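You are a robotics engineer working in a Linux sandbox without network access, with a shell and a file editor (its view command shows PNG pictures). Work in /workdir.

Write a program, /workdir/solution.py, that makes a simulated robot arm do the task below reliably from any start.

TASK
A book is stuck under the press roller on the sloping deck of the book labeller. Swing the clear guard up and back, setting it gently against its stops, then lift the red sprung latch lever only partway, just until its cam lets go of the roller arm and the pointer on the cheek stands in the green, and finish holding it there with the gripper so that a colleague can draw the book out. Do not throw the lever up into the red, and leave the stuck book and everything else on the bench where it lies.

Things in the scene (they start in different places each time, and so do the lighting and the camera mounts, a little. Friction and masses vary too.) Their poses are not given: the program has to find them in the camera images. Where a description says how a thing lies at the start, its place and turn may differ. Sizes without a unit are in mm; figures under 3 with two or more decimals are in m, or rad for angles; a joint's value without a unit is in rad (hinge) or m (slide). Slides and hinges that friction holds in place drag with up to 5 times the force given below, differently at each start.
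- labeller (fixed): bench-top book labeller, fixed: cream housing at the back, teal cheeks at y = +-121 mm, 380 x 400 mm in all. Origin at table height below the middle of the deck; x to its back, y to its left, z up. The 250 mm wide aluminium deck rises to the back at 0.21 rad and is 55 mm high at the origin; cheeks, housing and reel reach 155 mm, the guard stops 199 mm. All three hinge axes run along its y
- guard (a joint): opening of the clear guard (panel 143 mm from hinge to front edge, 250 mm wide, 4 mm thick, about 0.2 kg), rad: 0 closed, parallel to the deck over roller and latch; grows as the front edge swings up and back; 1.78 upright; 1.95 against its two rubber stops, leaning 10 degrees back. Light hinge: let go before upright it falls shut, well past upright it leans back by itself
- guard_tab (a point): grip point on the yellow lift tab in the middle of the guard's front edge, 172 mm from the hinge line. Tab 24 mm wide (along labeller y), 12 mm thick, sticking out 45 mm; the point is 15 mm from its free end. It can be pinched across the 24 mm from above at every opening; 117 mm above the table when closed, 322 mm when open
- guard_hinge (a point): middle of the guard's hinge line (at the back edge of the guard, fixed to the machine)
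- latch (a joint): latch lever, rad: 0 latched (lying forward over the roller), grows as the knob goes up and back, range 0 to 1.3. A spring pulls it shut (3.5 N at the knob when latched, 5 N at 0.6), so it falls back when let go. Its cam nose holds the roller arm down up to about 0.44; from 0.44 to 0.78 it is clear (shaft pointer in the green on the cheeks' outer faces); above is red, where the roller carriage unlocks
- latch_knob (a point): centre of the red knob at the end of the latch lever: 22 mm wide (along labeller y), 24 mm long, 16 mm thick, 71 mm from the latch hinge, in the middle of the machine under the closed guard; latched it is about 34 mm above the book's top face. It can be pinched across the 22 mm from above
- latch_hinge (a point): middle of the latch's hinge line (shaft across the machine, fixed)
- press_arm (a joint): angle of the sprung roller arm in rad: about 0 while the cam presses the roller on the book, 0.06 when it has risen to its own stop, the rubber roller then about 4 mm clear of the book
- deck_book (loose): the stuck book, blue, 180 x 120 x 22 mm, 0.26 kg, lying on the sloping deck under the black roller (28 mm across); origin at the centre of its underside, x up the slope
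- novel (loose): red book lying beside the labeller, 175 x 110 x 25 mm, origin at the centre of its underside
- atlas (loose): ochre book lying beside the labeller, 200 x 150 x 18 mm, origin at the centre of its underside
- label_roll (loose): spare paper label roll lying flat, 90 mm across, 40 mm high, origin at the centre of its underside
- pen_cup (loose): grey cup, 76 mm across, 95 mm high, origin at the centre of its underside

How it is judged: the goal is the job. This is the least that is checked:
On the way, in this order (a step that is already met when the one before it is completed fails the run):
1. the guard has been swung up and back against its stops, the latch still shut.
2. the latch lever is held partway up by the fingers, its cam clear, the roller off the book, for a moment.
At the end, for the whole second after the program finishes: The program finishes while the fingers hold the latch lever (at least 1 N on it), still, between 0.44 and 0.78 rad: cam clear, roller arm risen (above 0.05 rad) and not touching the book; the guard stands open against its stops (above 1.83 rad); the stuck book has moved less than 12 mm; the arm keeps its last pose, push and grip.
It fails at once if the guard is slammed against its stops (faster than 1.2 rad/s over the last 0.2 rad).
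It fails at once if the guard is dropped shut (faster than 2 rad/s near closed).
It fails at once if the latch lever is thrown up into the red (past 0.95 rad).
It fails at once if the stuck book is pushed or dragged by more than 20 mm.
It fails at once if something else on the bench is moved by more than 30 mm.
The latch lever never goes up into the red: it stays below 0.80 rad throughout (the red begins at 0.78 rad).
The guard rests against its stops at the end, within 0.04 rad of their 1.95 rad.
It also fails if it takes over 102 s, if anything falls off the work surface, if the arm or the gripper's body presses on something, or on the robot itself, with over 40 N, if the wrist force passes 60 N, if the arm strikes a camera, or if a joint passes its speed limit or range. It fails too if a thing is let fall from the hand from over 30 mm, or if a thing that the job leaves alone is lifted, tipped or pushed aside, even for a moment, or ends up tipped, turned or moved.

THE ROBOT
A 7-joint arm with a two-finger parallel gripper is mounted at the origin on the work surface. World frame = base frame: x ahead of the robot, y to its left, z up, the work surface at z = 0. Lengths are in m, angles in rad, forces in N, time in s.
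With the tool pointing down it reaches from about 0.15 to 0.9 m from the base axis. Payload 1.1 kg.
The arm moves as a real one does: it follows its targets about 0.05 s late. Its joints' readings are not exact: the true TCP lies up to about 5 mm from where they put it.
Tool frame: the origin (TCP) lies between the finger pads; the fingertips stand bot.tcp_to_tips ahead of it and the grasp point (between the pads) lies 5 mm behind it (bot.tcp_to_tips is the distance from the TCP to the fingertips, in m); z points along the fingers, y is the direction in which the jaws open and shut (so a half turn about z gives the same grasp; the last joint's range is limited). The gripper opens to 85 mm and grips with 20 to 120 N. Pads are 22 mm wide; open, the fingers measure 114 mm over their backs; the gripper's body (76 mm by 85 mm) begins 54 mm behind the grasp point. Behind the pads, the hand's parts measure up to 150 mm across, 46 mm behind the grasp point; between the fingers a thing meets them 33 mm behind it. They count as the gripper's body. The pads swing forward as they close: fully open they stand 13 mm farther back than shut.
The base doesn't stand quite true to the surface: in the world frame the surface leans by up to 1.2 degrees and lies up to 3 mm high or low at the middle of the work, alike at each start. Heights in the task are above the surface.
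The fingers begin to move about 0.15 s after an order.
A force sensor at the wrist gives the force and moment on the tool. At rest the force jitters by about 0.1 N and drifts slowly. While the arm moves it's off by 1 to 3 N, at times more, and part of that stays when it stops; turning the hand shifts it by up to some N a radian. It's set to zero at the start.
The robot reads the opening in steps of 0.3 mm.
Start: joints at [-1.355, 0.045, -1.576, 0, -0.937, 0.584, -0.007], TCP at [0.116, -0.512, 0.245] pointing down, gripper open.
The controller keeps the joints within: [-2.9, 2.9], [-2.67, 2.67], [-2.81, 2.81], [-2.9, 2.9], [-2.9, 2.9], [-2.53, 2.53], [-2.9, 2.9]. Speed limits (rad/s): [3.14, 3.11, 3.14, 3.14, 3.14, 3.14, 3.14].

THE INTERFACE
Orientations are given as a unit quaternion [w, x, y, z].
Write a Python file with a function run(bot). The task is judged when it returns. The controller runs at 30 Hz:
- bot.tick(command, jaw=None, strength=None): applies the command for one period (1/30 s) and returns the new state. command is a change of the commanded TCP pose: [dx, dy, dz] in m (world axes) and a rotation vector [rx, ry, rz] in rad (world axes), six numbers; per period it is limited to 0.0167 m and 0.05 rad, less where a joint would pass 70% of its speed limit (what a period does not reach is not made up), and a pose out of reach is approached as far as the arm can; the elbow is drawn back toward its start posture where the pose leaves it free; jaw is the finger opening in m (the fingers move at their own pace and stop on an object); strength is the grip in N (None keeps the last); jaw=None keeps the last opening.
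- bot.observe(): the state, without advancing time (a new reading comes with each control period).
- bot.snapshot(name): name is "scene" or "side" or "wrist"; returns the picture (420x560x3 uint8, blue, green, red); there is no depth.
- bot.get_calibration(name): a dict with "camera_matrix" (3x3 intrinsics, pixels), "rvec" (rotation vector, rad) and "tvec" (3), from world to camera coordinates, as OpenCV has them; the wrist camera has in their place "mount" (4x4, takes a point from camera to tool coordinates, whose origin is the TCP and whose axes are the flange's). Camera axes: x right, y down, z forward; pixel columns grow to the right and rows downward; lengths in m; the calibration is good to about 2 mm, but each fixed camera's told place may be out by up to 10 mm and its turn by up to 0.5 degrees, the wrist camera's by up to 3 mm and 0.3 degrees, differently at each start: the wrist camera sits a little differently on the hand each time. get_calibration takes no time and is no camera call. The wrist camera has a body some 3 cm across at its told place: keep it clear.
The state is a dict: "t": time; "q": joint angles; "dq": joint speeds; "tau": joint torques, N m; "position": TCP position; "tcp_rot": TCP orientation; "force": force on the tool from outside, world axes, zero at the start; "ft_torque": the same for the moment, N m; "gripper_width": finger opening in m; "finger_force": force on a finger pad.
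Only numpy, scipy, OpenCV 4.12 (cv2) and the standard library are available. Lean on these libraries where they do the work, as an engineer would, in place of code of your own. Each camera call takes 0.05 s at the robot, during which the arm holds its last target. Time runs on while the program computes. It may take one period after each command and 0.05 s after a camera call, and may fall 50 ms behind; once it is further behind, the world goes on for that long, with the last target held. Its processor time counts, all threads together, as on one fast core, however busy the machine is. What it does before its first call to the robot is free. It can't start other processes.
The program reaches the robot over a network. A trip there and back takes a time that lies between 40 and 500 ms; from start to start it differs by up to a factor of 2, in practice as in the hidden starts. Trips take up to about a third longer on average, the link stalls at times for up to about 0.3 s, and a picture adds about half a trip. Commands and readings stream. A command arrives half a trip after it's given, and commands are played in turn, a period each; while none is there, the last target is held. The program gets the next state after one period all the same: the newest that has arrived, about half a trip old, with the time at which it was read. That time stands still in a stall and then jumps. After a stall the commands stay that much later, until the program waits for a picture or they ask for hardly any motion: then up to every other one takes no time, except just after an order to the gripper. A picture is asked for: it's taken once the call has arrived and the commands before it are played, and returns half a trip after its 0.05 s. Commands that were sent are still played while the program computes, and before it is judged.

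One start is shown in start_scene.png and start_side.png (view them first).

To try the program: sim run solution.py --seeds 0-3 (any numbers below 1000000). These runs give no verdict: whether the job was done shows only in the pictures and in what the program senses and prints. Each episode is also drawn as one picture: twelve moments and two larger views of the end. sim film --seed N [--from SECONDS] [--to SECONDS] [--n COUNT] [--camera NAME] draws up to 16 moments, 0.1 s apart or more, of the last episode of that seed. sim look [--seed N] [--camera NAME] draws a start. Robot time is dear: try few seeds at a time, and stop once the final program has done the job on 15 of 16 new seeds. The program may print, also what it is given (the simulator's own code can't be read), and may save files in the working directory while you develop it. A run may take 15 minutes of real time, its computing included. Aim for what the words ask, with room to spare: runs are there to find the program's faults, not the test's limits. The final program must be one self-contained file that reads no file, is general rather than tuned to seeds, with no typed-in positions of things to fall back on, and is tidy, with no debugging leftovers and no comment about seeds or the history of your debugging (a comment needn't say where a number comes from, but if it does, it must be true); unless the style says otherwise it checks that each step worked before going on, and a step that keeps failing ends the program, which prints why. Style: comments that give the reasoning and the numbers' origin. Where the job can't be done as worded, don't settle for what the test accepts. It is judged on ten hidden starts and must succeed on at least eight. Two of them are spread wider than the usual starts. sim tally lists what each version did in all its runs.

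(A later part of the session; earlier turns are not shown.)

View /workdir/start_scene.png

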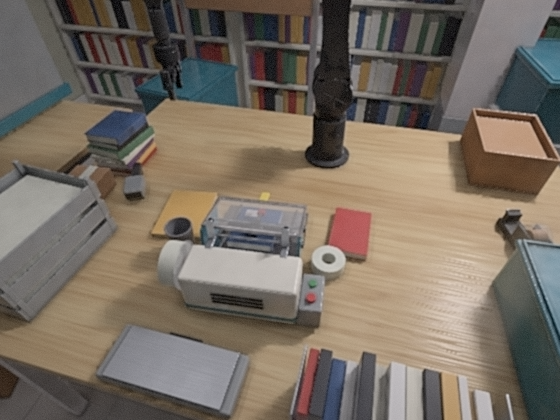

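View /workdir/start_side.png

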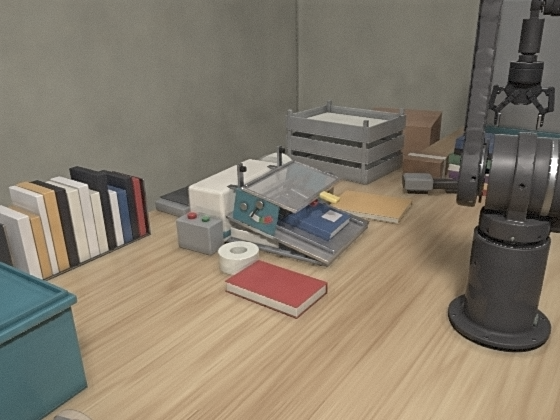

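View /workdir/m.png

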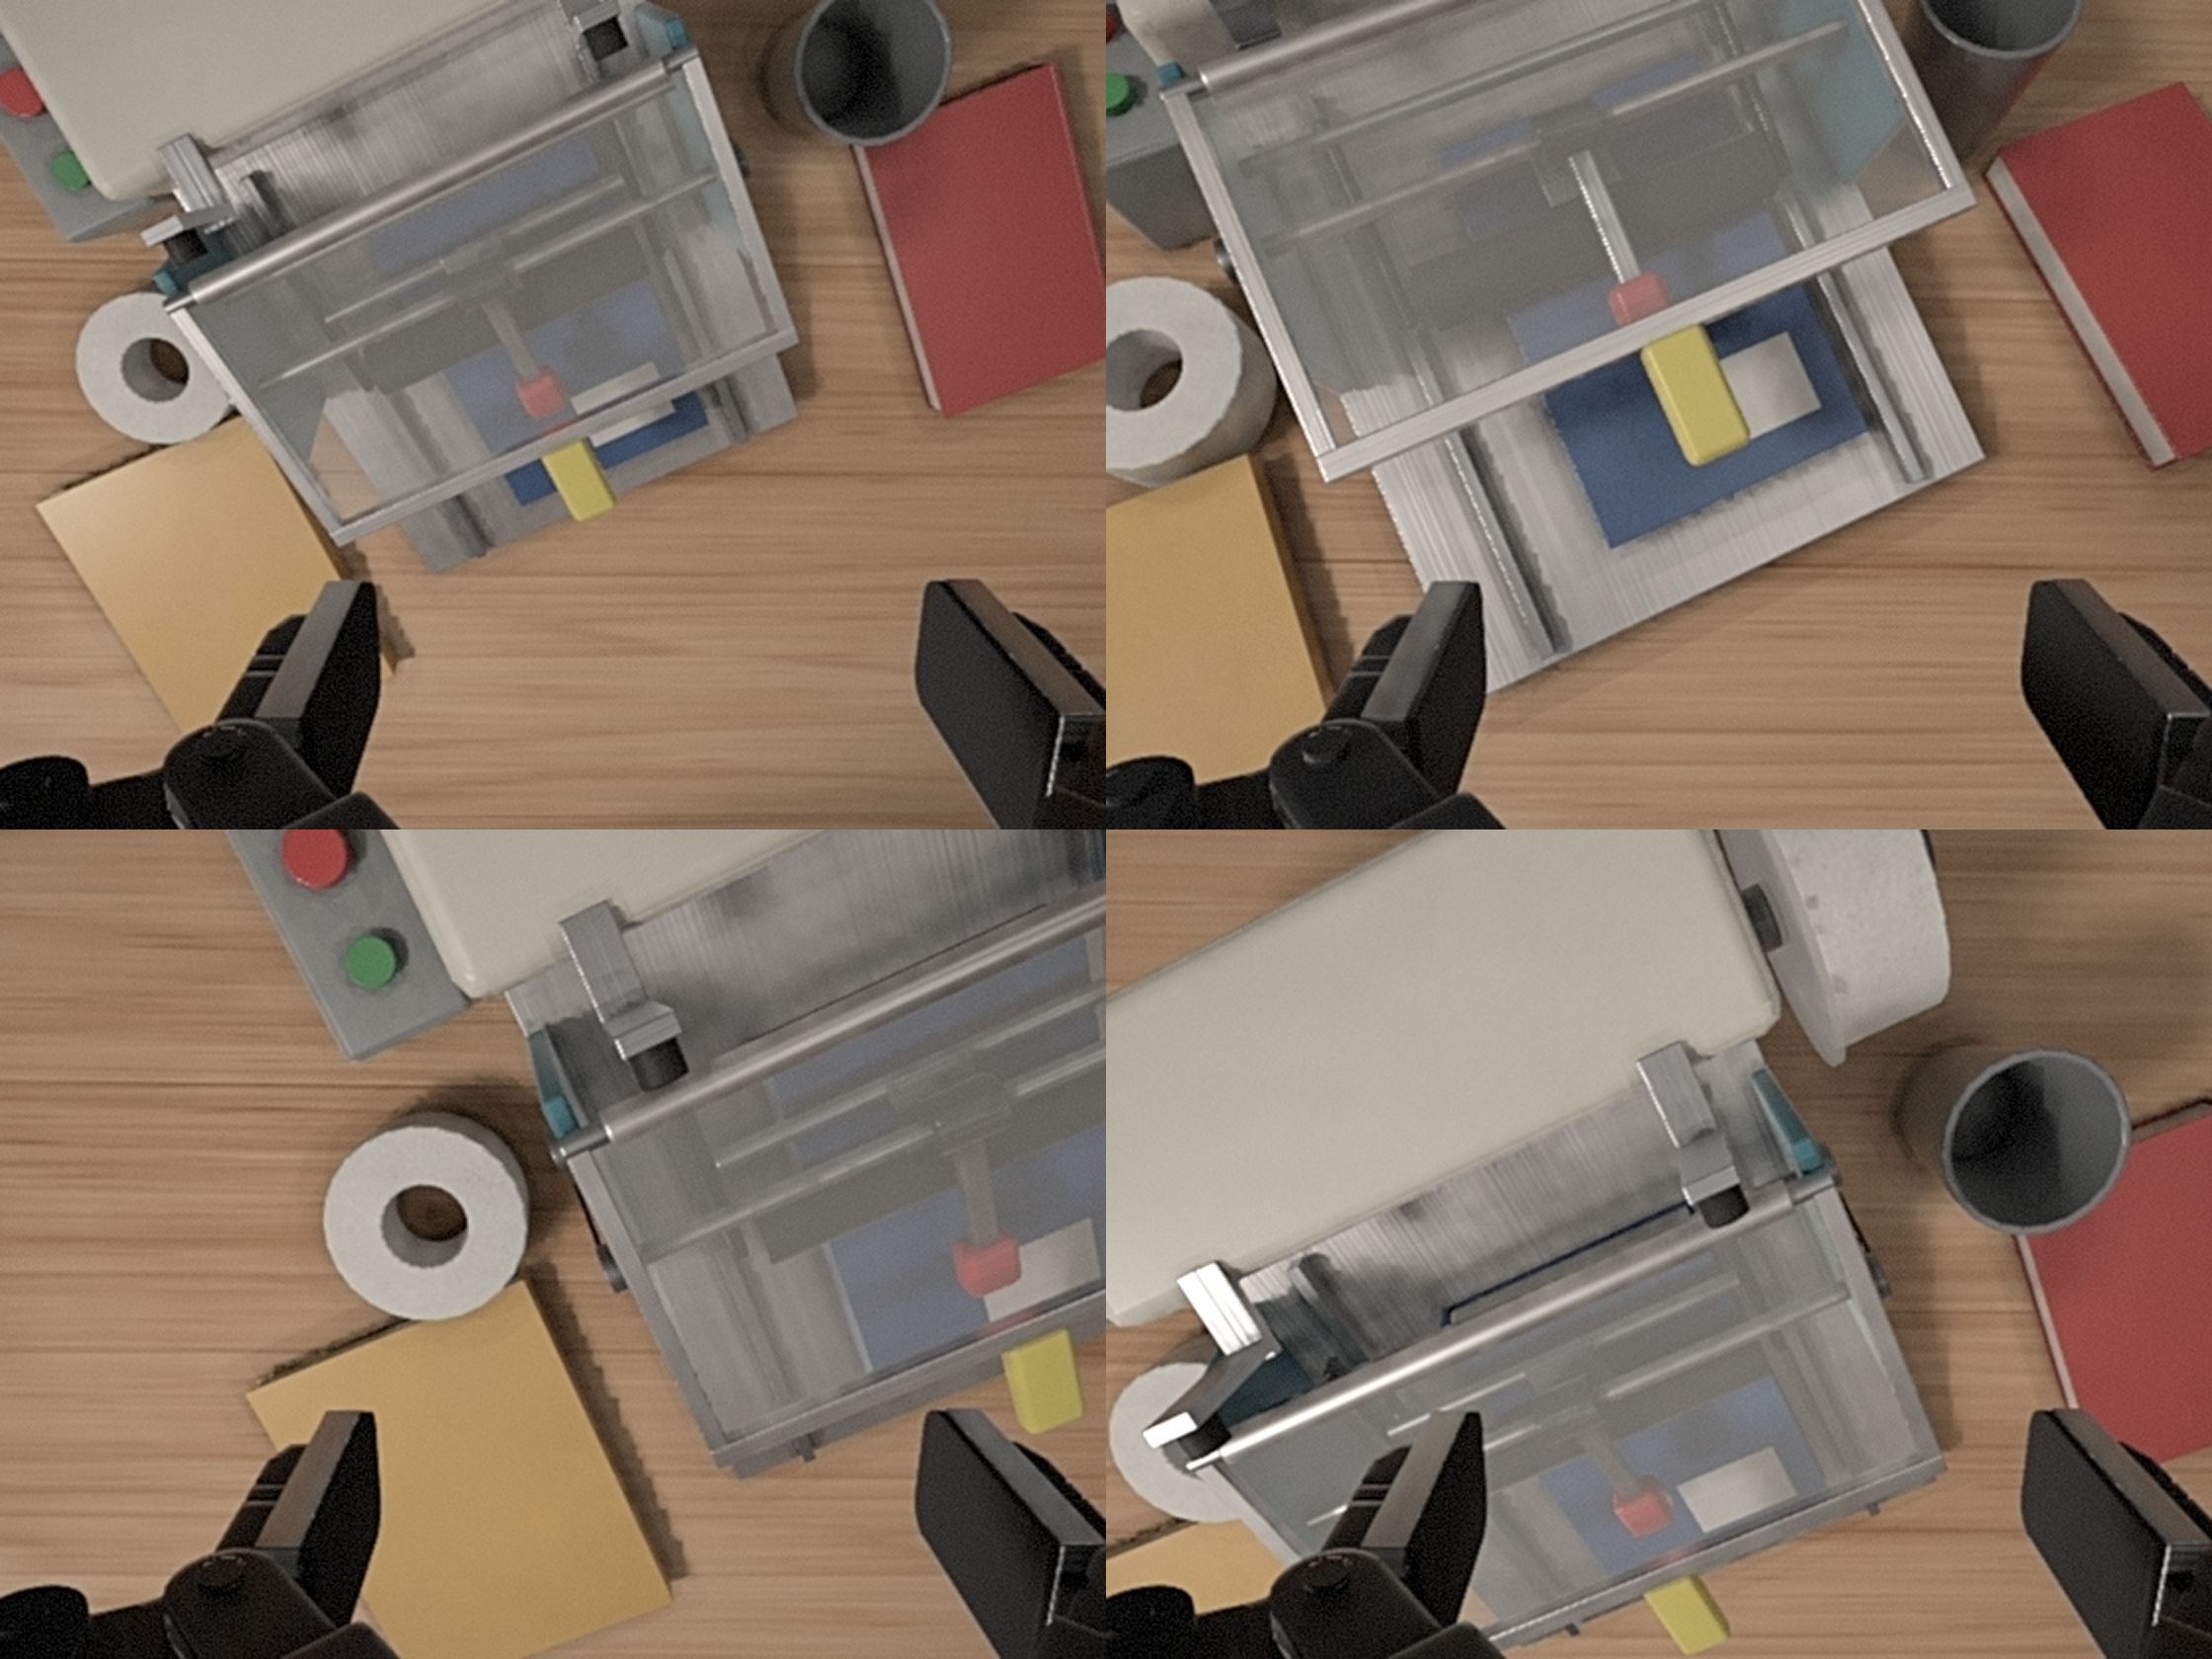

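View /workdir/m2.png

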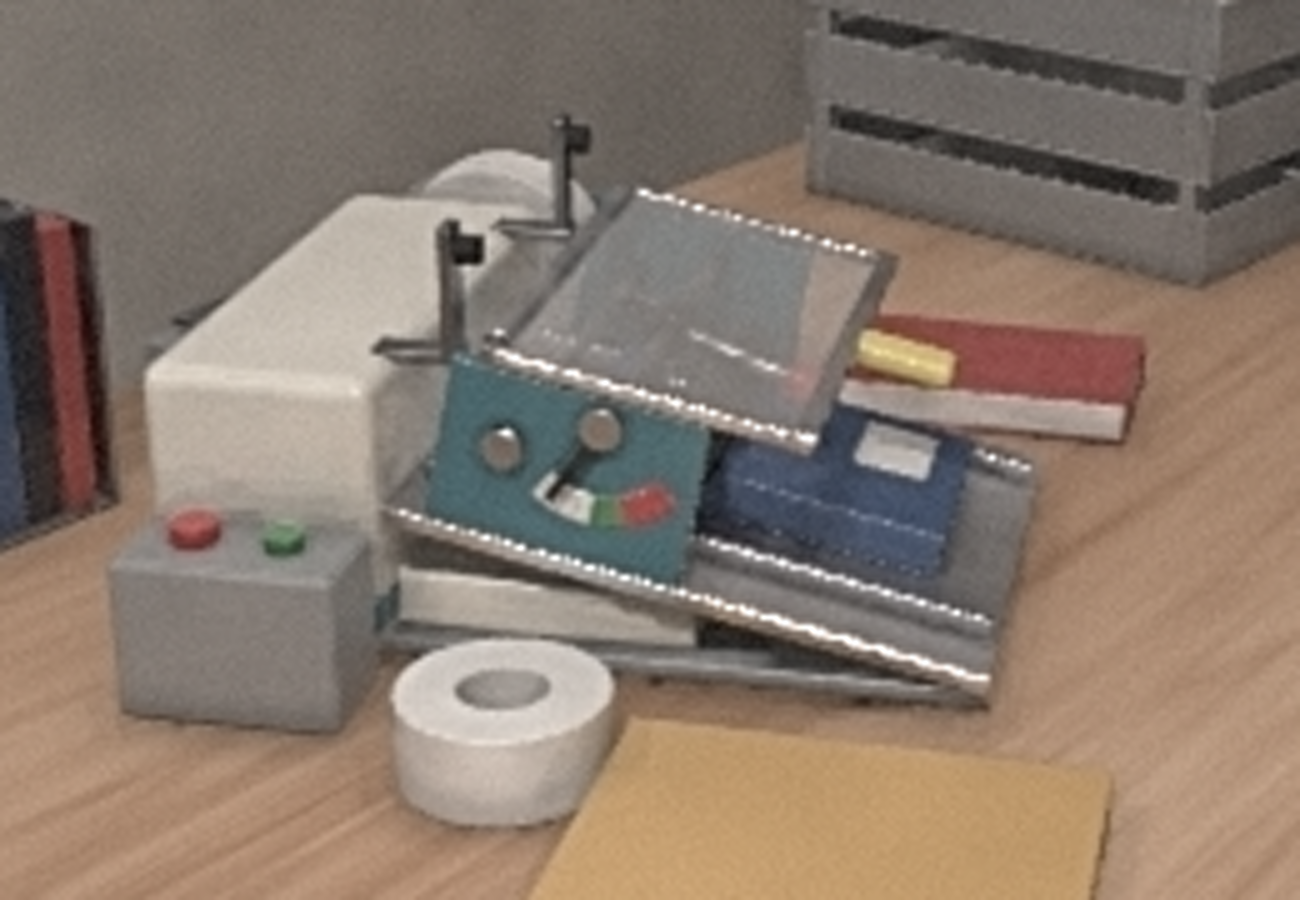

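```bash
cd /workdir; cat > dev/lib.py <<'E'
import pickle,cv2,numpy as np
from scipy.spatial.transform import Rotation as Rot
np.set_printoptions(precision=4,suppress=True,linewidth=160)
def Pw(cal,s):
    T=np.eye(4);T[:3,:3]=Rot.from_quat(s['tcp_rot'],scalar_first=True).as_matrix();T[:3,3]=s['position']
    return cal['camera_matrix']@np.linalg.inv(T@cal['mount'])[:3]
def Pf(c): return c['camera_matrix']@np.c_[cv2.Rodrigues(c['rvec'])[0],c['tvec']]
def proj(P,X):
    x=np.atleast_2d(X)@P[:,:3].T+P[:,3];return x[:,:2]/x[:,2:]
def tri(Ps,uv):
    from scipy.optimize import least_squares
    r=least_squares(lambda X:np.concatenate([proj(P,X)[0]-u for P,u in zip(Ps,uv)]),[.5,0,.1]);return r.x,r.fun
E
cat > dev/a1.py <<'E'
from lib import *
D=pickle.load(open('dev/p1.pkl','rb'));P=[Pw(D['cal']['wrist'],v[1]) for v in D['v']]
def blobs(im,f):
    h=cv2.cvtColor(cv2.GaussianBlur(im,(3,3),0),cv2.COLOR_BGR2HSV).astype(int)
    m=f(h[...,0],h[...,1],h[...,2]).astype(np.uint8);n,l,st,c=cv2.connectedComponentsWithStats(m)
    return [(c[i].round(1),st[i,4],np.median(h[l==i],0)) for i in range(1,n) if st[i,4]>12]
for i,im in enumerate([v[0] for v in D['v']]+[D['scene'],D['side']]):
    print(i,'Y',blobs(im,lambda h,s,v:(h>=23)&(h<36)&(s>90)&(v>90))[:6])
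    print(i,'R',blobs(im,lambda h,s,v:((h<=4)|(h>172))&(s>80)&(v>90))[:6])
    print(i,'G',blobs(im,lambda h,s,v:(h>=50)&(h<80)&(s>80)&(v>50))[:6])
E
PYTHONPATH=dev python3 dev/a1.py
```

```text
Traceback (most recent call last):
  File "/workdir/dev/a1.py", line 1, in <module>
    from lib import *
  File "/workdir/dev/lib.py", line 1, in <module>
    import pickle,cv2,numpy as np
ModuleNotFoundError: No module named 'cv2'
```

```bash
cd /workdir; python3 dev/a1.py
```

```text
0 Y [(array([293.4, 242.4]), np.int32(770), array([ 24., 120., 180.]))]
0 R [(array([503.4, 121.3]), np.int32(14458), array([  2., 134., 135.])), (array([ 9.3, 47. ]), np.int32(414), array([  1., 141., 144.])), (array([272.9, 200.2]), np.int32(164), array([  2.,  85., 157.]))]
0 G []
1 Y [(array([296.6, 299.9]), np.int32(1300), array([ 24., 121., 183.]))]
1 R [(array([531.4, 139.1]), np.int32(10194), array([  2., 137., 137.])), (array([269.6, 243.5]), np.int32(307), array([  3.,  86., 165.]))]
1 G []
2 Y [(array([301.7, 223.6]), np.int32(2517), array([ 24., 120., 179.]))]
2 R [(array([554.3,  23.5]), np.int32(565), array([  2., 142., 109.])), (array([558.4, 133.8]), np.int32(19), array([  4., 138.,  99.])), (array([265.8, 150.4]), np.int32(662), array([  2.,  87., 161.])), (array([281.4, 178. ]), np.int32(27), array([  3.,  83., 128.]))]
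2 G []
3 Y [(array([298.6, 198.9]), np.int32(2062), array([ 24. , 114. , 185.5]))]
3 R [(array([521.9, 122.5]), np.int32(11694), array([  2., 145., 133.])), (array([267.1, 147.7]), np.int32(134), array([  3. ,  83.5, 164. ])), (array([259.4, 154.4]), np.int32(20), array([  2. ,  82. , 165.5]))]
3 G [(array([ 4.9, 47.2]), np.int32(187), array([ 62.,  96., 115.]))]
4 Y [(array([528.6, 278.4]), np.int32(1363), array([ 24., 124., 171.]))]
4 R [(array([159. ,  13.4]), np.int32(845), array([  1., 148., 156.])), (array([500. , 221.6]), np.int32(429), array([  2.,  89., 156.]))]
4 G [(array([187.2,  66.6]), np.int32(294), array([ 61.,  85., 125.]))]
5 Y [(array([ 62.2, 272.6]), np.int32(1574), array([ 24., 116., 188.]))]
5 R [(array([373.3, 108.3]), np.int32(25250), array([  2., 126., 158.])), (array([ 31.6, 215.3]), np.int32(99), array([  3.,  82., 169.]))]
5 G []
6 Y [(array([294.1, 396.5]), np.int32(844), array([ 24., 121., 184.]))]
6 R [(array([523.7, 236. ]), np.int32(11129), array([  2., 138., 146.])), (array([270.8, 346.3]), np.int32(158), array([  3.,  85., 169.]))]
6 G []
7 Y [(array([269.3, 203.2]), np.int32(42), array([ 24., 104., 191.]))]
7 R [(array([250.4,  51.3]), np.int32(98), array([  0., 140.,  93.])), (array([283.7,  93. ]), np.int32(61), array([  3., 130.,  96.])), (array([252.6,  92.4]), np.int32(20), array([  3.5, 132. ,  92. ])), (array([176.7, 239.1]), np.int32(1554), array([  1., 130., 155.])), (array([360.3, 288.9]), np.int32(54), array([  0. ,  99. , 159.5])), (array([298.7, 383.5]), np.int32(643), array([  0., 112., 139.]))]
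7 G []
8 Y []
8 R [(array([133. , 211.7]), np.int32(326), array([  2., 121., 113.])), (array([328.4, 212.2]), np.int32(452), array([  2., 120., 140.])), (array([248.8, 240.6]), np.int32(37), array([  1., 111., 144.])), (array([158.4, 245.6]), np.int32(65), array([  2., 110., 140.]))]
8 G []
```

```bash
cd /workdir; cat > dev/a2.py <<'E'
from lib import *
D=pickle.load(open('dev/p1.pkl','rb'));P=[Pw(D['cal']['wrist'],v[1]) for v in D['v']]+[Pf(D['cal']['scene']),Pf(D['cal']['side'])]
k=2240/2212/2
def m(i,x,y):
    o={0:(0,0),3:(560,0),4:(0,420),6:(560,420)}[i];return (i,np.array([x*k-o[0]-.25,y*k-o[1]-.25]))
def sd(x,y): return (8,np.array([x/5+120-.4,y/5+140-.4]))
F={'tab':[(0,(293.4,242.4)),(1,(296.6,299.9)),(2,(301.7,223.6)),(3,(298.6,198.9)),(4,(528.6,278.4)),(5,(62.2,272.6)),(6,(294.1,396.5))],
'knob':[m(0,540,394),m(4,987,1265),m(6,1642,1508),(2,(267,150.4)),(5,(39,213))],
'gFL':[m(0,338,544),m(3,1326,482),m(4,718,1466)],
'gFR':[m(0,798,343),m(3,1976,204),m(6,1944,1462)],
'hL':[m(0,167,305),m(3,1163,95),m(4,556,1154),m(6,1190,1466)],
'hR':[m(0,694,52),m(6,1836,1178)],
'green':[m(0,69,171),m(4,371,962),m(3,1112,92)],
'redb':[m(0,17,91),m(4,315,853)],
'stopL':[m(0,183,244),m(4,660,1062),m(6,1203,1438)],
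'stopR':[m(0,604,36),m(6,1722,1205)],
'deckFR':[m(0,797,414),m(3,1984,457)],
'deckFL':[m(0,437,572),m(4,738,1478)],
'latchL':[m(0,262,385),m(4,645,1257),m(3,1258,245)],
'latchR':[m(0,716,177),m(3,1842,26),m(6,1848,1290)],
'capL':[m(4,612,1270),m(3,1222,258)],
'housFL':[m(0,110,194),m(4,474,990),m(6,1116,1320)],
}
X={}
for n,o in F.items():
    X[n],r=tri([P[i] for i,_ in o],[np.array(u) for _,u in o]);print(n,X[n],np.abs(r).max().round(1))
for a,b in [('gFL','gFR'),('hL','hR'),('stopL','stopR'),('latchL','latchR'),('deckFL','deckFR')]:
    d=X[a]-X[b];print(a,np.degrees(np.arctan2(-d[0],d[1])),np.linalg.norm(d),d[2])
d=X['hL']-X['hR']+X['gFL']-X['gFR'];yaw=np.arctan2(-d[0],d[1]);o=(X['hL']+X['hR'])/2;o[2]=0
R=Rot.from_euler('z',yaw);print(yaw,o)
for n in X:print(n,(R.inv().apply(X[n]-o)*1000).round(1))
# side-camera points on the left cheek
def onplane(i,u,y):
    M=P[i];c=-np.linalg.solve(M[:,:3],M[:,3]);d=np.linalg.solve(M[:,:3],[*u,1]);c=R.inv().apply(c-o);d=R.inv().apply(d);return (c+d*(y-c[1])/d[1])*1000
for n,p in dict(hinge=(497,343),cap=(600,430),cap2=(503,448),ptr=(548,497),w=(545,485),g0=(594,510),g1=(622,510),r=(670,495),gf=(812,445)).items(): print(n,onplane(*sd(*p),.128).round(1))
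E
python3 dev/a2.py
```

```text
tab [ 0.4451 -0.0639  0.1203] 3.1
knob [ 0.4845 -0.0441  0.1032] 4.1
gFL [0.4121 0.057  0.1278] 1.4
gFR [ 0.5169 -0.1667  0.1222] 2.1
hL [0.5374 0.1162 0.1577] 3.5
hR [ 0.6423 -0.1096  0.1527] 1.8
green [0.5918 0.1839 0.0873] 2.9
redb [0.6268 0.1977 0.1006] 3.2
stopL [0.5677 0.0906 0.1931] 2.9
stopR [ 0.6442 -0.0703  0.1948] 0.5
deckFR [ 0.4484 -0.1961  0.0211] 0.0
deckFL [0.3409 0.0263 0.0195] 1.0
latchL [0.4954 0.0872 0.1329] 1.8
latchR [ 0.5927 -0.1226  0.1258] 1.3
capL [0.49   0.0985 0.1336] 0.3
housFL [0.5845 0.1431 0.1406] 3.5
gFL 25.091999777700426 0.24710347177572192 0.00561580851724304
hL 24.918523568461918 0.2489954025624038 0.0049928679833997625
stopL 25.427584332466466 0.17815958166481005 -0.0017320305575061201
latchL 24.88468391243145 0.2313078333549729 0.007057545807391846
deckFL 25.79878256773062 0.2470009166022135 -0.001548927998080013
0.436418329891201 [0.5898 0.0033 0.    ]
tab [-159.5    0.3  120.3]
knob [-115.5    1.6  103.2]
gFL [-138.3  123.8  127.8]
gFR [-137.9 -123.2  122.2]
hL [  0.2 124.5 157.7]
hR [  -0.2 -124.5  152.7]
green [ 78.1 162.9  87.3]
redb [115.7 160.6 100.6]
stopL [ 16.8  88.5 193.1]
stopR [ 18.2 -89.7 194.8]
deckFR [-212.5 -120.9   21.1]
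deckFL [-215.9  126.1   19.5]
latchL [-50.1 115.9 132.9]
latchR [ -50.6 -115.3  125.8]
capL [-50.2 128.4 133.6]
housFL [ 54.3 129.  140.6]
hinge [ -4.8 128.  151. ]
cap [-48.  128.  115.2]
cap2 [ -5.3 128.  103.6]
ptr [-24.2 128.   82.5]
w [-23.1 128.   88. ]
g0 [-44.2 128.   78.2]
g1 [-56.5 128.   79.2]
r [-77.5 128.   87.9]
gf [-138.2  128.   115.6]
```

```bash
cd /workdir; for s in $(seq 6 29); do sim look --seed $s; done >/dev/null; ls pics | wc -l; cat > dev/a3.py <<'E'
from lib import *
import glob
fs=[f'pics/look_{i}.png' for i in range(1,40)]; fs=[f for f in fs if f in glob.glob('pics/*') and f!='pics/look_7.png']
T=[];U=[]
for f in fs:
    im=cv2.imread(f); c=im[150:370,140:420]; T.append(c)
    b=cv2.GaussianBlur(im,(0,0),.8).astype(np.float32)+1
    h=cv2.cvtColor(b/256,cv2.COLOR_BGR2HSV)
    H=np.median(h[130:400,...,0][h[130:400,...,1]>.2])
    y=np.clip((h[...,0]-H)*8,0,255)*(h[...,1]>.3)*(h[...,0]<75)*(h[...,2]>.35)
    U.append(cv2.applyColorMap(y.astype(np.uint8),cv2.COLORMAP_JET)[150:370,140:420]);print(f,H,np.median(h[130:400,...,2]))
g=lambda T:np.vstack([np.hstack(T[i:i+6]) for i in range(0,30,6)])
cv2.imwrite('m.png',g(T));cv2.imwrite('m2.png',g(U))
E
python3 dev/a3.py
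```

View /workdir/m.png

View /workdir/m2.png

```text
32
pics/look_1.png 26.440662 0.59765625
pics/look_2.png 29.999987 0.62109375
pics/look_3.png 29.538448 0.609375
pics/look_4.png 30.937487 0.65234375
pics/look_5.png 27.93102 0.5625
pics/look_6.png 30.638277 0.59765625
pics/look_8.png 27.599981 0.58984375
pics/look_9.png 28.999985 0.6171875
pics/look_10.png 28.965504 0.62109375
pics/look_11.png 26.363623 0.6875
pics/look_12.png 29.491508 0.62109375
pics/look_13.png 26.470575 0.6328125
pics/look_14.png 29.230747 0.58984375
pics/look_15.png 31.636347 0.61328125
pics/look_16.png 30.666645 0.65625
pics/look_17.png 30.545439 0.63671875
pics/look_18.png 32.142838 0.60546875
pics/look_19.png 31.19998 0.58984375
pics/look_20.png 32.94116 0.54296875
pics/look_21.png 28.36362 0.5859375
pics/look_22.png 30.731686 0.61328125
pics/look_23.png 27.457611 0.61328125
pics/look_24.png 31.19998 0.62890625
pics/look_25.png 33.10343 0.609375
pics/look_26.png 32.99998 0.6328125
pics/look_27.png 27.54097 0.66015625
pics/look_28.png 30.5263 0.6484375
pics/look_29.png 32.307667 0.66015625
pics/look_30.png 32.142838 0.61328125
pics/look_31.png 28.0645 0.66796875
```

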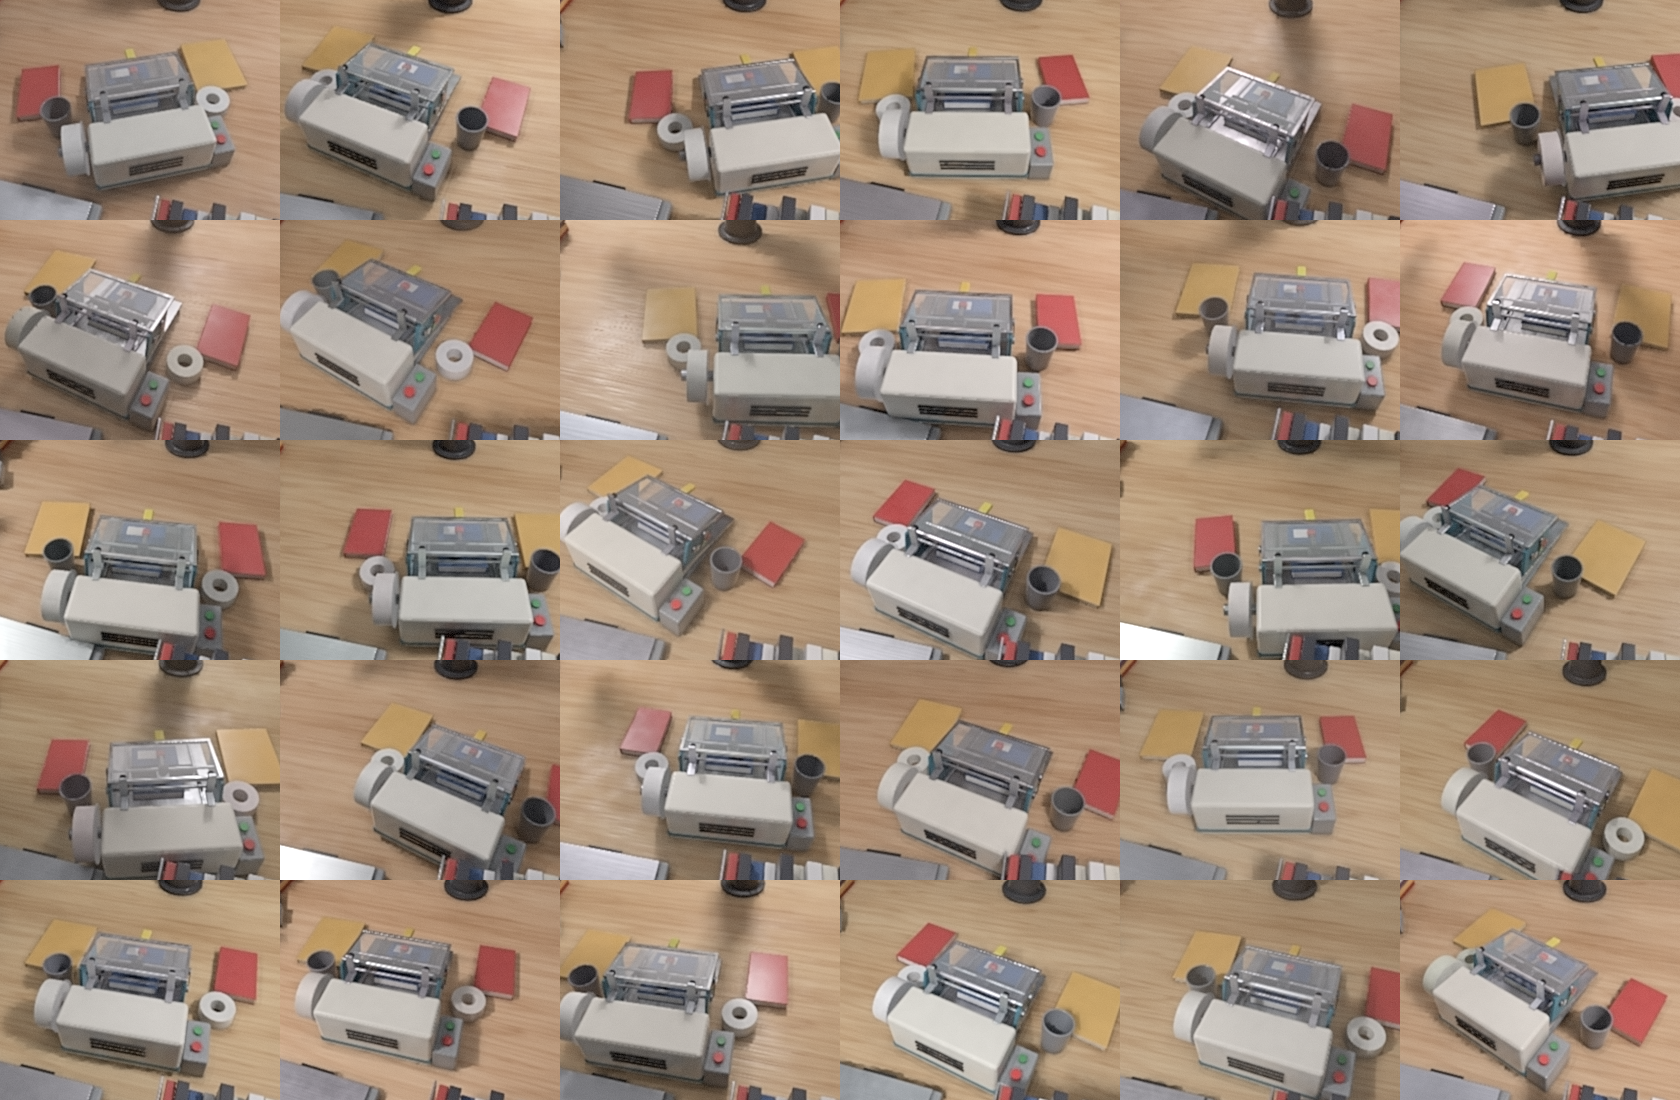

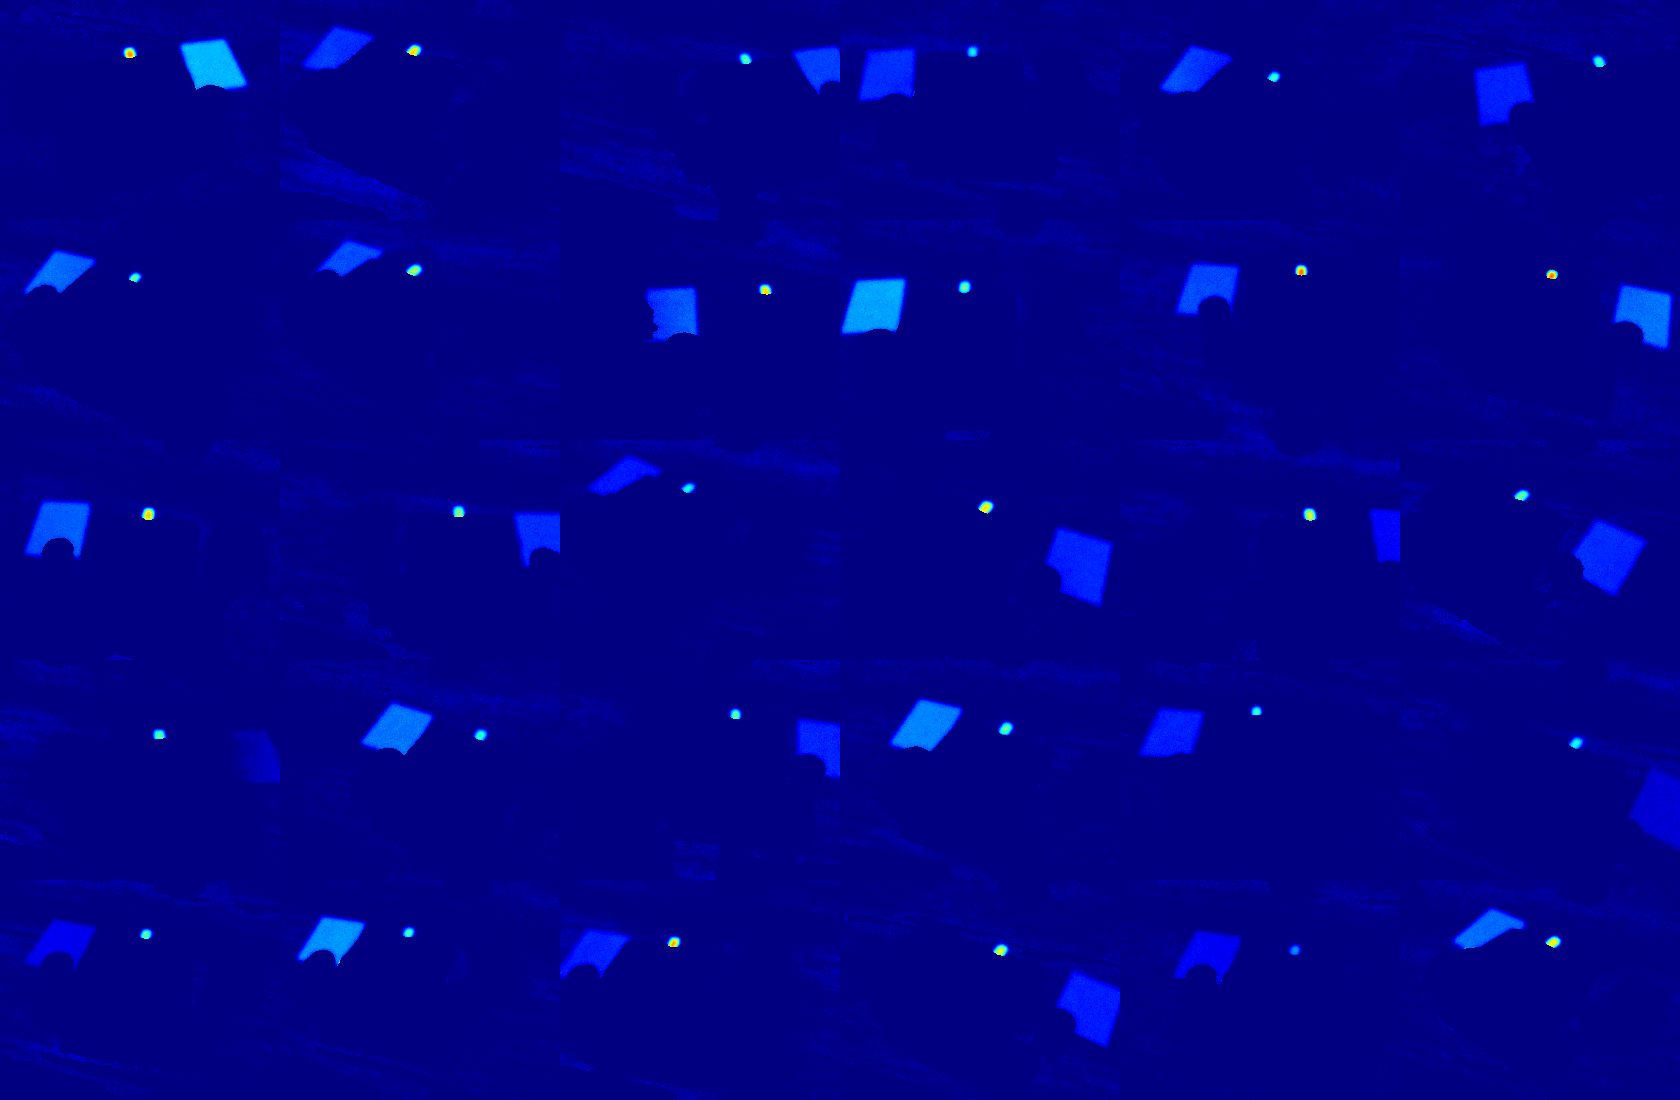

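```bash
cd /workdir; cat > solution.py <<'E'
"""Open the book labeller's guard, then hold its latch lever in the green."""
import itertools

import cv2
import numpy as np
from scipy.optimize import least_squares
from scipy.spatial.transform import Rotation

DT = 1 / 30
UP = np.array([0.0, 0.0, 1.0])

SLOPE = 0.21
TAB_RADIUS = 0.172
TAB_HEIGHT = 0.117
TAB_SIZE = np.array([0.045, 0.024, 0.012])
TAB_MIDDLE = 0.0075
GUARD_STOP = 1.95
KNOB_RADIUS = 0.071
KNOB_SIZE = np.array([0.024, 0.022, 0.016])
LATCH_GOAL = 0.61
KNOB_FROM_TAB = np.array([0.053, 0.0, -0.018])

GRASP_BEHIND_TCP = 0.005
GRIP = 20
JAW_READY = 0.050


class StepFailed(Exception):
    pass


def hand_down(yaw):
    return Rotation.from_euler("xz", [np.pi, yaw])


def machine_axes(yaw):
    return Rotation.from_euler("z", yaw).as_matrix()


def spoke(yaw, angle):
    a = angle - SLOPE
    axes = machine_axes(yaw)
    return axes @ [-np.cos(a), 0, np.sin(a)], axes @ [np.sin(a), 0, np.cos(a)]


def ease(duration):
    u = np.linspace(0, 1, int(duration / DT) + 2)[1:]
    return u * u * (3 - 2 * u)


class Arm:
    def __init__(self, bot):
        self.bot = bot
        self.state = bot.observe()
        self.target = self.point
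        self.target_rot = self.rot
        self.force_zero = np.zeros(3)

    @property
    def rot(self):
        return Rotation.from_quat(self.state["tcp_rot"], scalar_first=True)

    @property
    def point(self):
        return self.state["position"] + GRASP_BEHIND_TCP * UP

    @property
    def force(self):
        return self.state["force"] - self.force_zero

    def step(self, point=None, rot=None, jaw=None):
        point = self.target if point is None else point
        rot = self.target_rot if rot is None else rot
        command = np.r_[point - self.target, (rot * self.target_rot.inv()).as_rotvec()]
        self.state = self.bot.tick(command, jaw=jaw, strength=GRIP)
        self.target, self.target_rot = point, rot

    def mean_force(self, duration=0.3):
        readings = []
        for _ in range(int(duration / DT)):
            self.step()
            readings.append(self.force)
        return np.mean(readings, axis=0)

    def tare(self):
        self.force_zero = self.force_zero + self.mean_force()

    def move(self, point, yaw=None, speed=0.25, jaw=None, settle=True, max_force=20):
        start, start_rot = self.target, self.target_rot
        turn = np.zeros(3) if yaw is None else (hand_down(yaw) * start_rot.inv()).as_rotvec()
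        duration = max(np.linalg.norm(point - start) / speed, np.linalg.norm(turn) / 0.7, 0.5)
        for u in ease(duration):
            self.step(start + u * (point - start), Rotation.from_rotvec(u * turn) * start_rot, jaw)
            if np.linalg.norm(self.force) > max_force:
                self.move(start, speed=speed, max_force=np.inf, settle=False)
                raise StepFailed("the hand ran into something")
        if settle:
            self.settle()

    def settle(self):
        still = 0
        for _ in range(int(3 / DT)):
            self.step()
            there = np.linalg.norm(self.point - self.target) < 0.005
            still = still + 1 if there and np.abs(self.state["dq"]).max() < 0.02 else 0
            if still >= 4:
                return
        raise StepFailed("the arm does not reach its target")

    def set_jaw(self, width):
        self.step(jaw=width)
        for _ in range(int(3 / DT)):
            self.step()
            if abs(self.state["gripper_width"] - width) < 0.003:
                return
        raise StepFailed("the fingers do not open")

    def look(self, name):
        image = self.bot.snapshot(name)
        self.step()
        cal = self.bot.get_calibration(name)
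        if name == "wrist":
            mount = np.asarray(cal["mount"])
            tool = self.rot.as_matrix()
            axes, centre = tool @ mount[:3, :3], self.state["position"] + tool @ mount[:3, 3]
        else:
            axes = Rotation.from_rotvec(np.ravel(cal["rvec"])).as_matrix().T
            centre = -axes @ np.ravel(cal["tvec"])
        return View(image, np.asarray(cal["camera_matrix"]), axes, centre)


class View:
    def __init__(self, image, intrinsics, axes, centre):
        self.image, self.intrinsics, self.axes, self.centre = image, intrinsics, axes, centre
        smooth = cv2.GaussianBlur(image.astype(np.float32) / 255, (0, 0), 0.8)
        self.hue, self.sat, self.val = cv2.split(cv2.cvtColor(smooth, cv2.COLOR_BGR2HSV))

    def project(self, points):
        p = (points - self.centre) @ self.axes @ self.intrinsics.T
        return p[..., :2] / p[..., 2:]

    def rays(self, pixels):
        pixels = np.asarray(pixels, float)
        p = np.concatenate([pixels, np.ones_like(pixels[..., :1])], axis=-1)
        return p @ np.linalg.inv(self.intrinsics).T @ self.axes.T

    def on_plane(self, pixels, height):
        rays = self.rays(pixels)
        return self.centre + rays * (height - self.centre[2]) / rays[..., 2:]

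    def yellowness(self):
        coloured = (self.sat > 0.3) & (self.val > 0.25) & (self.hue < 75)
        return np.where(coloured, self.hue, 0)


def tab_candidates(view):
    hue = view.yellowness()
    wood = float(np.median(hue[hue > 0]))
    hue = cv2.GaussianBlur(np.maximum(hue, wood), (0, 0), 1.2)
    spots = cv2.morphologyEx(hue, cv2.MORPH_TOPHAT, np.ones((15, 15), np.uint8))
    peaks = (spots == cv2.dilate(spots, np.ones((15, 15), np.uint8))) & (spots > 2)
    grey = cv2.blur((view.sat < 0.22).astype(np.float32), (21, 21))
    found = []
    for row, col in np.argwhere(peaks):
        point = view.on_plane([col, row], TAB_HEIGHT)
        reach = np.linalg.norm(point[:2])
        if not (0.2 < reach < 0.8 and point[0] > 0):
            continue
        behind = point + np.outer([0.08, 0.16, 0.26], np.r_[point[:2] / reach, 0])
        cols, rows = np.clip(view.project(behind), 0, np.array(grey.shape[::-1]) - 1).astype(int).T
        found.append((spots[row, col] * grey[rows, cols].mean(), point))
    found.sort(key=lambda f: -f[0])
    print([(round(float(s), 1), p.round(3)) for s, p in found[:4]])
    return wood, [point for _, point in found[:3]]


def centroid(outline):
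    m = cv2.moments(np.float32(outline))
    return np.array([m["m10"], m["m01"]]) / m["m00"]


def box_outline(view, centre, size, yaw, angle):
    out, ahead = spoke(yaw, angle)
    corners = np.array(list(itertools.product([-0.5, 0.5], repeat=3))) * size
    corners = centre + corners @ np.array([out, machine_axes(yaw)[:, 1], ahead])
    return cv2.convexHull(np.float32(view.project(corners)))[:, 0]


def find_blob(view, mask, expected, tolerance):
    mask = cv2.morphologyEx(np.uint8(mask), cv2.MORPH_OPEN, np.ones((5, 5), np.uint8))
    contours, _ = cv2.findContours(mask, cv2.RETR_EXTERNAL, cv2.CHAIN_APPROX_NONE)
    hulls = [cv2.convexHull(c)[:, 0] for c in contours]
    hulls = [h for h in hulls if 0.45 < cv2.contourArea(h) / cv2.contourArea(expected) < 1.6]
    miss = lambda h: np.linalg.norm(centroid(h) - centroid(expected))
    best = min(hulls, key=miss, default=None)
    return best if best is not None and miss(best) < tolerance else None


def tab_outline(view, tab, yaw, angle=0.0):
    return box_outline(view, tab - TAB_MIDDLE * spoke(yaw, angle)[0], TAB_SIZE, yaw, angle)


def find_tab(view, wood, tab, yaw, angle=0.0, tolerance=50):
    blob = find_blob(view, view.yellowness() > wood + 7, tab_outline(view, tab, yaw, angle), tolerance)
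    if blob is None:
        raise StepFailed("the yellow tab is not to be seen")
    return blob


def find_knob(view, knob, yaw, angle=0.0):
    red = ((view.hue < 14) | (view.hue > 340)) & (view.sat > 0.4) & (view.val > 0.15)
    blob = find_blob(view, red, box_outline(view, knob, KNOB_SIZE, yaw, angle), 50)
    if blob is None:
        raise StepFailed("the red knob is not to be seen")
    return blob


def triangulate(views, blobs, outline, guess):
    def misses(point):
        return np.concatenate([centroid(outline(v, point)) - centroid(b) for v, b in zip(views, blobs)])
    fit = least_squares(lambda d: misses(guess + d), np.zeros(3), x_scale=0.01, diff_step=None, jac=lambda d: np.array(
        [(misses(guess + d + e) - misses(guess + d - e)) / 0.001 for e in np.eye(3) * 0.0005]).T, xtol=1e-4)
    print("tri", (guess + fit.x).round(4), (fit.x * 1000).round(1), fit.fun.round(1))
    if np.abs(fit.fun).max() > 6 or np.linalg.norm(fit.x) > 0.025:
        raise StepFailed("the views disagree")
    return guess + fit.x


def edge_yaw(views, tab, yaw, window):
    angles, lengths = [], []
    for view in views:
        lines = cv2.createLineSegmentDetector().detect(cv2.cvtColor(view.image, cv2.COLOR_BGR2GRAY))[0]
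        if lines is None:
            continue
        ends = (view.on_plane(lines.reshape(-1, 2, 2), 0.135) - tab) @ machine_axes(yaw)
        middle, run = ends.mean(axis=1), ends[:, 1] - ends[:, 0]
        angle = (np.arctan2(-run[:, 0], run[:, 1]) + np.pi / 2) % np.pi - np.pi / 2
        length = np.linalg.norm(run, axis=1)
        keep = ((middle[:, 0] > 0.015) & (middle[:, 0] < 0.25) & (np.abs(middle[:, 1]) < 0.11)
                & (np.abs(angle) < window) & (length > 0.025))
        angles.extend(angle[keep])
        lengths.extend(length[keep])
    angles, lengths = np.array(angles), np.array(lengths)
    if lengths.sum() < 0.25:
        raise StepFailed("the guard's edges are not to be seen")
    weights = lengths ** 2
    agree = np.abs(angles[:, None] - angles) < 0.02
    best = agree[np.argmax(agree @ weights)]
    result = yaw + np.average(angles[best], weights=weights[best])
    print("yaw", np.degrees([yaw, result]).round(2), lengths[best].sum().round(2), lengths.sum().round(2))
    return result


def survey(arm, wood, tab):
    yaw = np.arctan2(tab[1], tab[0])
    arm.move(tab + machine_axes(yaw) @ [0.06, 0, 0.22], yaw)
    view = arm.look("wrist")
    blob = find_tab(view, wood, tab, yaw, tolerance=70)
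    flat = view.on_plane(blob, TAB_HEIGHT)
    m = cv2.moments(np.float32(1000 * (flat - tab) @ machine_axes(yaw)[:, :2]))
    yaw += 0.5 * np.arctan2(2 * m["mu11"], m["mu20"] - m["mu02"])
    tab = view.on_plane(centroid(blob), TAB_HEIGHT) + TAB_MIDDLE * spoke(yaw, 0)[0]
    yaw = edge_yaw([view], tab, yaw, 0.35)
    views = []
    for offset in ([0.05, 0.055, 0.16], [0.05, -0.055, 0.16], [0, 0, 0.07]):
        arm.move(tab + machine_axes(yaw) @ offset, yaw, speed=0.15)
        views.append(arm.look("wrist"))
    blobs = [find_tab(v, wood, tab, yaw) for v in views]
    yaw = edge_yaw(views, tab, yaw, 0.06)
    return triangulate(views, blobs, lambda v, p: tab_outline(v, p, yaw), tab), yaw


def locate_machine(arm):
    wood, candidates = tab_candidates(arm.look("scene"))
    arm.move(arm.target + 0.10 * UP, settle=False)
    for candidate in candidates:
        try:
            return (wood, *survey(arm, wood, candidate))
        except StepFailed as reason:
            print(f"no labeller at {candidate.round(2)}: {reason}")
            arm.move(np.r_[arm.target[:2], 0.34], settle=False)
    raise StepFailed("the labeller was not found")


def give_way(force, direction, gain=0.00015, dead_band=1.5, max_speed=0.004):
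    f = force @ direction
    speed = np.sign(f) * min(gain * max(abs(f) - dead_band, 0), max_speed)
    return direction * speed * DT


def pinch(arm, point, yaw, width):
    arm.move(point + 0.04 * UP, yaw, speed=0.1, jaw=JAW_READY)
    arm.tare()
    arm.move(point, speed=0.04, max_force=8)
    arm.tare()
    side = machine_axes(yaw)[:, 1]
    arm.step(jaw=0)
    for _ in range(int(3 / DT)):
        arm.step(arm.target + give_way(arm.force, side))
    print("pinch", arm.state["t"], arm.state["gripper_width"], arm.state["finger_force"], arm.force @ machine_axes(yaw), (arm.target - point) @ machine_axes(yaw))
    if abs(arm.state["gripper_width"] - width) > 0.004:
        raise StepFailed("the fingers missed")


class Swing:
    def __init__(self, arm, yaw, radius):
        self.arm, self.yaw, self.radius = arm, yaw, radius
        self.angle = 0.0
        self.hinge = arm.target - radius * spoke(yaw, 0)[0]

    def step(self, angle):
        out, ahead = spoke(self.yaw, angle)
        force = self.arm.force
        self.hinge = self.hinge + give_way(force, out) + give_way(force, np.cross(out, ahead))
        self.angle = angle
        self.arm.step(self.hinge + self.radius * out)
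        return -force @ ahead

    def to(self, angle, duration):
        start = self.angle
        for u in ease(duration):
            self.step(start + u * (angle - start))


def open_guard(arm, wood, tab, yaw):
    pinch(arm, tab, yaw, TAB_SIZE[1])
    swing = Swing(arm, yaw, TAB_RADIUS)
    h0 = swing.hinge
    swing.to(1.82, 12)
    loads = []
    while swing.angle < 2.08:
        loads.append(swing.step(swing.angle + 0.03 * DT))
        if len(loads) > 40 and loads[-1] > np.median(loads[25:]) + 4:
            break
    else:
        raise StepFailed("the guard did not meet its stops")
    lever = arm.point - swing.hinge
    touch = SLOPE + np.arctan2(lever[2], -lever @ machine_axes(yaw)[:, 0])
    print("stop", arm.state["t"], swing.angle, touch, (swing.hinge - h0) @ machine_axes(yaw))
    swing.to(touch - 0.005, 1.0)
    arm.settle()
    arm.set_jaw(JAW_READY)
    arm.move(arm.target + 0.05 * UP, speed=0.08)
    arm.look("wrist")
    arm.look("side")
    arm.look("scene")


def hold_latch(arm, tab, yaw):
    axes = machine_axes(yaw)
    knob = tab + axes @ KNOB_FROM_TAB
    arm.move(np.r_[(knob - 0.02 * axes[:, 0])[:2], arm.target[2]], settle=False, jaw=0.085)
    views = []
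    for offset in ([-0.01, 0.05, 0.13], [-0.01, -0.05, 0.13], [0, 0, 0.06]):
        arm.move(knob + axes @ offset, speed=0.15)
        views.append(arm.look("wrist"))
    blobs = [find_knob(v, knob, yaw) for v in views]
    knob = triangulate(views, blobs, lambda v, p: box_outline(v, p, KNOB_SIZE, yaw, 0), knob)
    print("knob", (knob - tab) @ axes)
    pinch(arm, knob, yaw, KNOB_SIZE[1])
    arm.look("wrist")
    arm.look("side")
    swing = Swing(arm, yaw, KNOB_RADIUS)
    h0 = swing.hinge
    swing.to(LATCH_GOAL, 4)
    arm.settle()
    print("held", arm.state["t"], arm.mean_force() @ axes, (swing.hinge - h0) @ axes)
    arm.look("wrist")
    arm.look("side")


def run(bot):
    arm = Arm(bot)
    try:
        wood, tab, yaw = locate_machine(arm)
        open_guard(arm, wood, tab, yaw)
        hold_latch(arm, tab, yaw)
    except StepFailed as reason:
        print(f"Stopped: {reason}.")
E
cat > dev/tail.py <<'E'

_run = run
def run(bot):
    import pickle
    np.set_printoptions(precision=4, suppress=True, linewidth=170)
    L = {'ticks': [], 'snaps': [], 'cal': {n: bot.get_calibration(n) for n in ['scene', 'side', 'wrist']}}
    class P:
        tcp_to_tips = bot.tcp_to_tips
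        def observe(s): return bot.observe()
        def get_calibration(s, n): return bot.get_calibration(n)
        def tick(s, c, jaw=None, strength=None):
            st = bot.tick(c, jaw=jaw, strength=strength); L['ticks'].append((np.array(c), jaw, st)); return st
        def snapshot(s, n):
            im = bot.snapshot(n); L['snaps'].append((n, im, len(L['ticks']))); return im
    try:
        _run(P())
    finally:
        P().snapshot('side'); P().tick(np.zeros(6))
        key = '%05d' % (abs(L['cal']['scene']['tvec'][0]) * 1e8 % 1e5)
        print('log', key)
        pickle.dump(L, open(f'dev/log_{key}.pkl', 'wb'))
E
cat > dev/go.sh <<'E'
cd /workdir; cat solution.py dev/tail.py > dev/rec.py; sim run dev/rec.py --seeds $1
E
sh dev/go.sh 0
```

```text
seed 0: ran (63.48 s)
  peaks (forces smoothed over 0.04 s; joint_speed as a share of its limit): {'wrist_N': 17.78, 'joint_speed': 0.29}
  printed:
    [(21.2, array([ 0.434, -0.069,  0.117])), (4.9, array([0.502, 0.129, 0.117])), (3.8, array([0.375, 0.068, 0.117])), (0.0, array([0.491, 0.199, 0.117]))]
    yaw [25.69 24.66] 1.99 2.02
    yaw [24.66 24.89] 3.67 3.67
    tri [ 0.4359 -0.0699  0.1143] [-0.5 -1.7 -1.1] [ 1.4 -1.9  0.6  0.5 -1.3  0.9]
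    pinch 16.7 0.02349 26.051453053951263 [-0.8543 -2.4566 -1.7429] [ 0.     -0.0001  0.    ]
    stop 35.1 2.0099999999999794 1.9819525211339266 [-0.0001  0.0006  0.0063]
    tri [ 0.4849 -0.047   0.0993] [0.9 0.6 3. ] [ 0.5 -1.4  0.4  1.4 -0.7 -0. ]
    knob [ 0.0541  0.0002 -0.015 ]
    pinch 52.9417 0.02175 25.21405041217804 [-0.7047 -1.3572  2.4013] [ 0. -0.  0.]
    Stopped: the arm does not reach its target.
    log 66364
seed 0 drawn, picture: /workdir/pics/film_3_0.png
1 run
```

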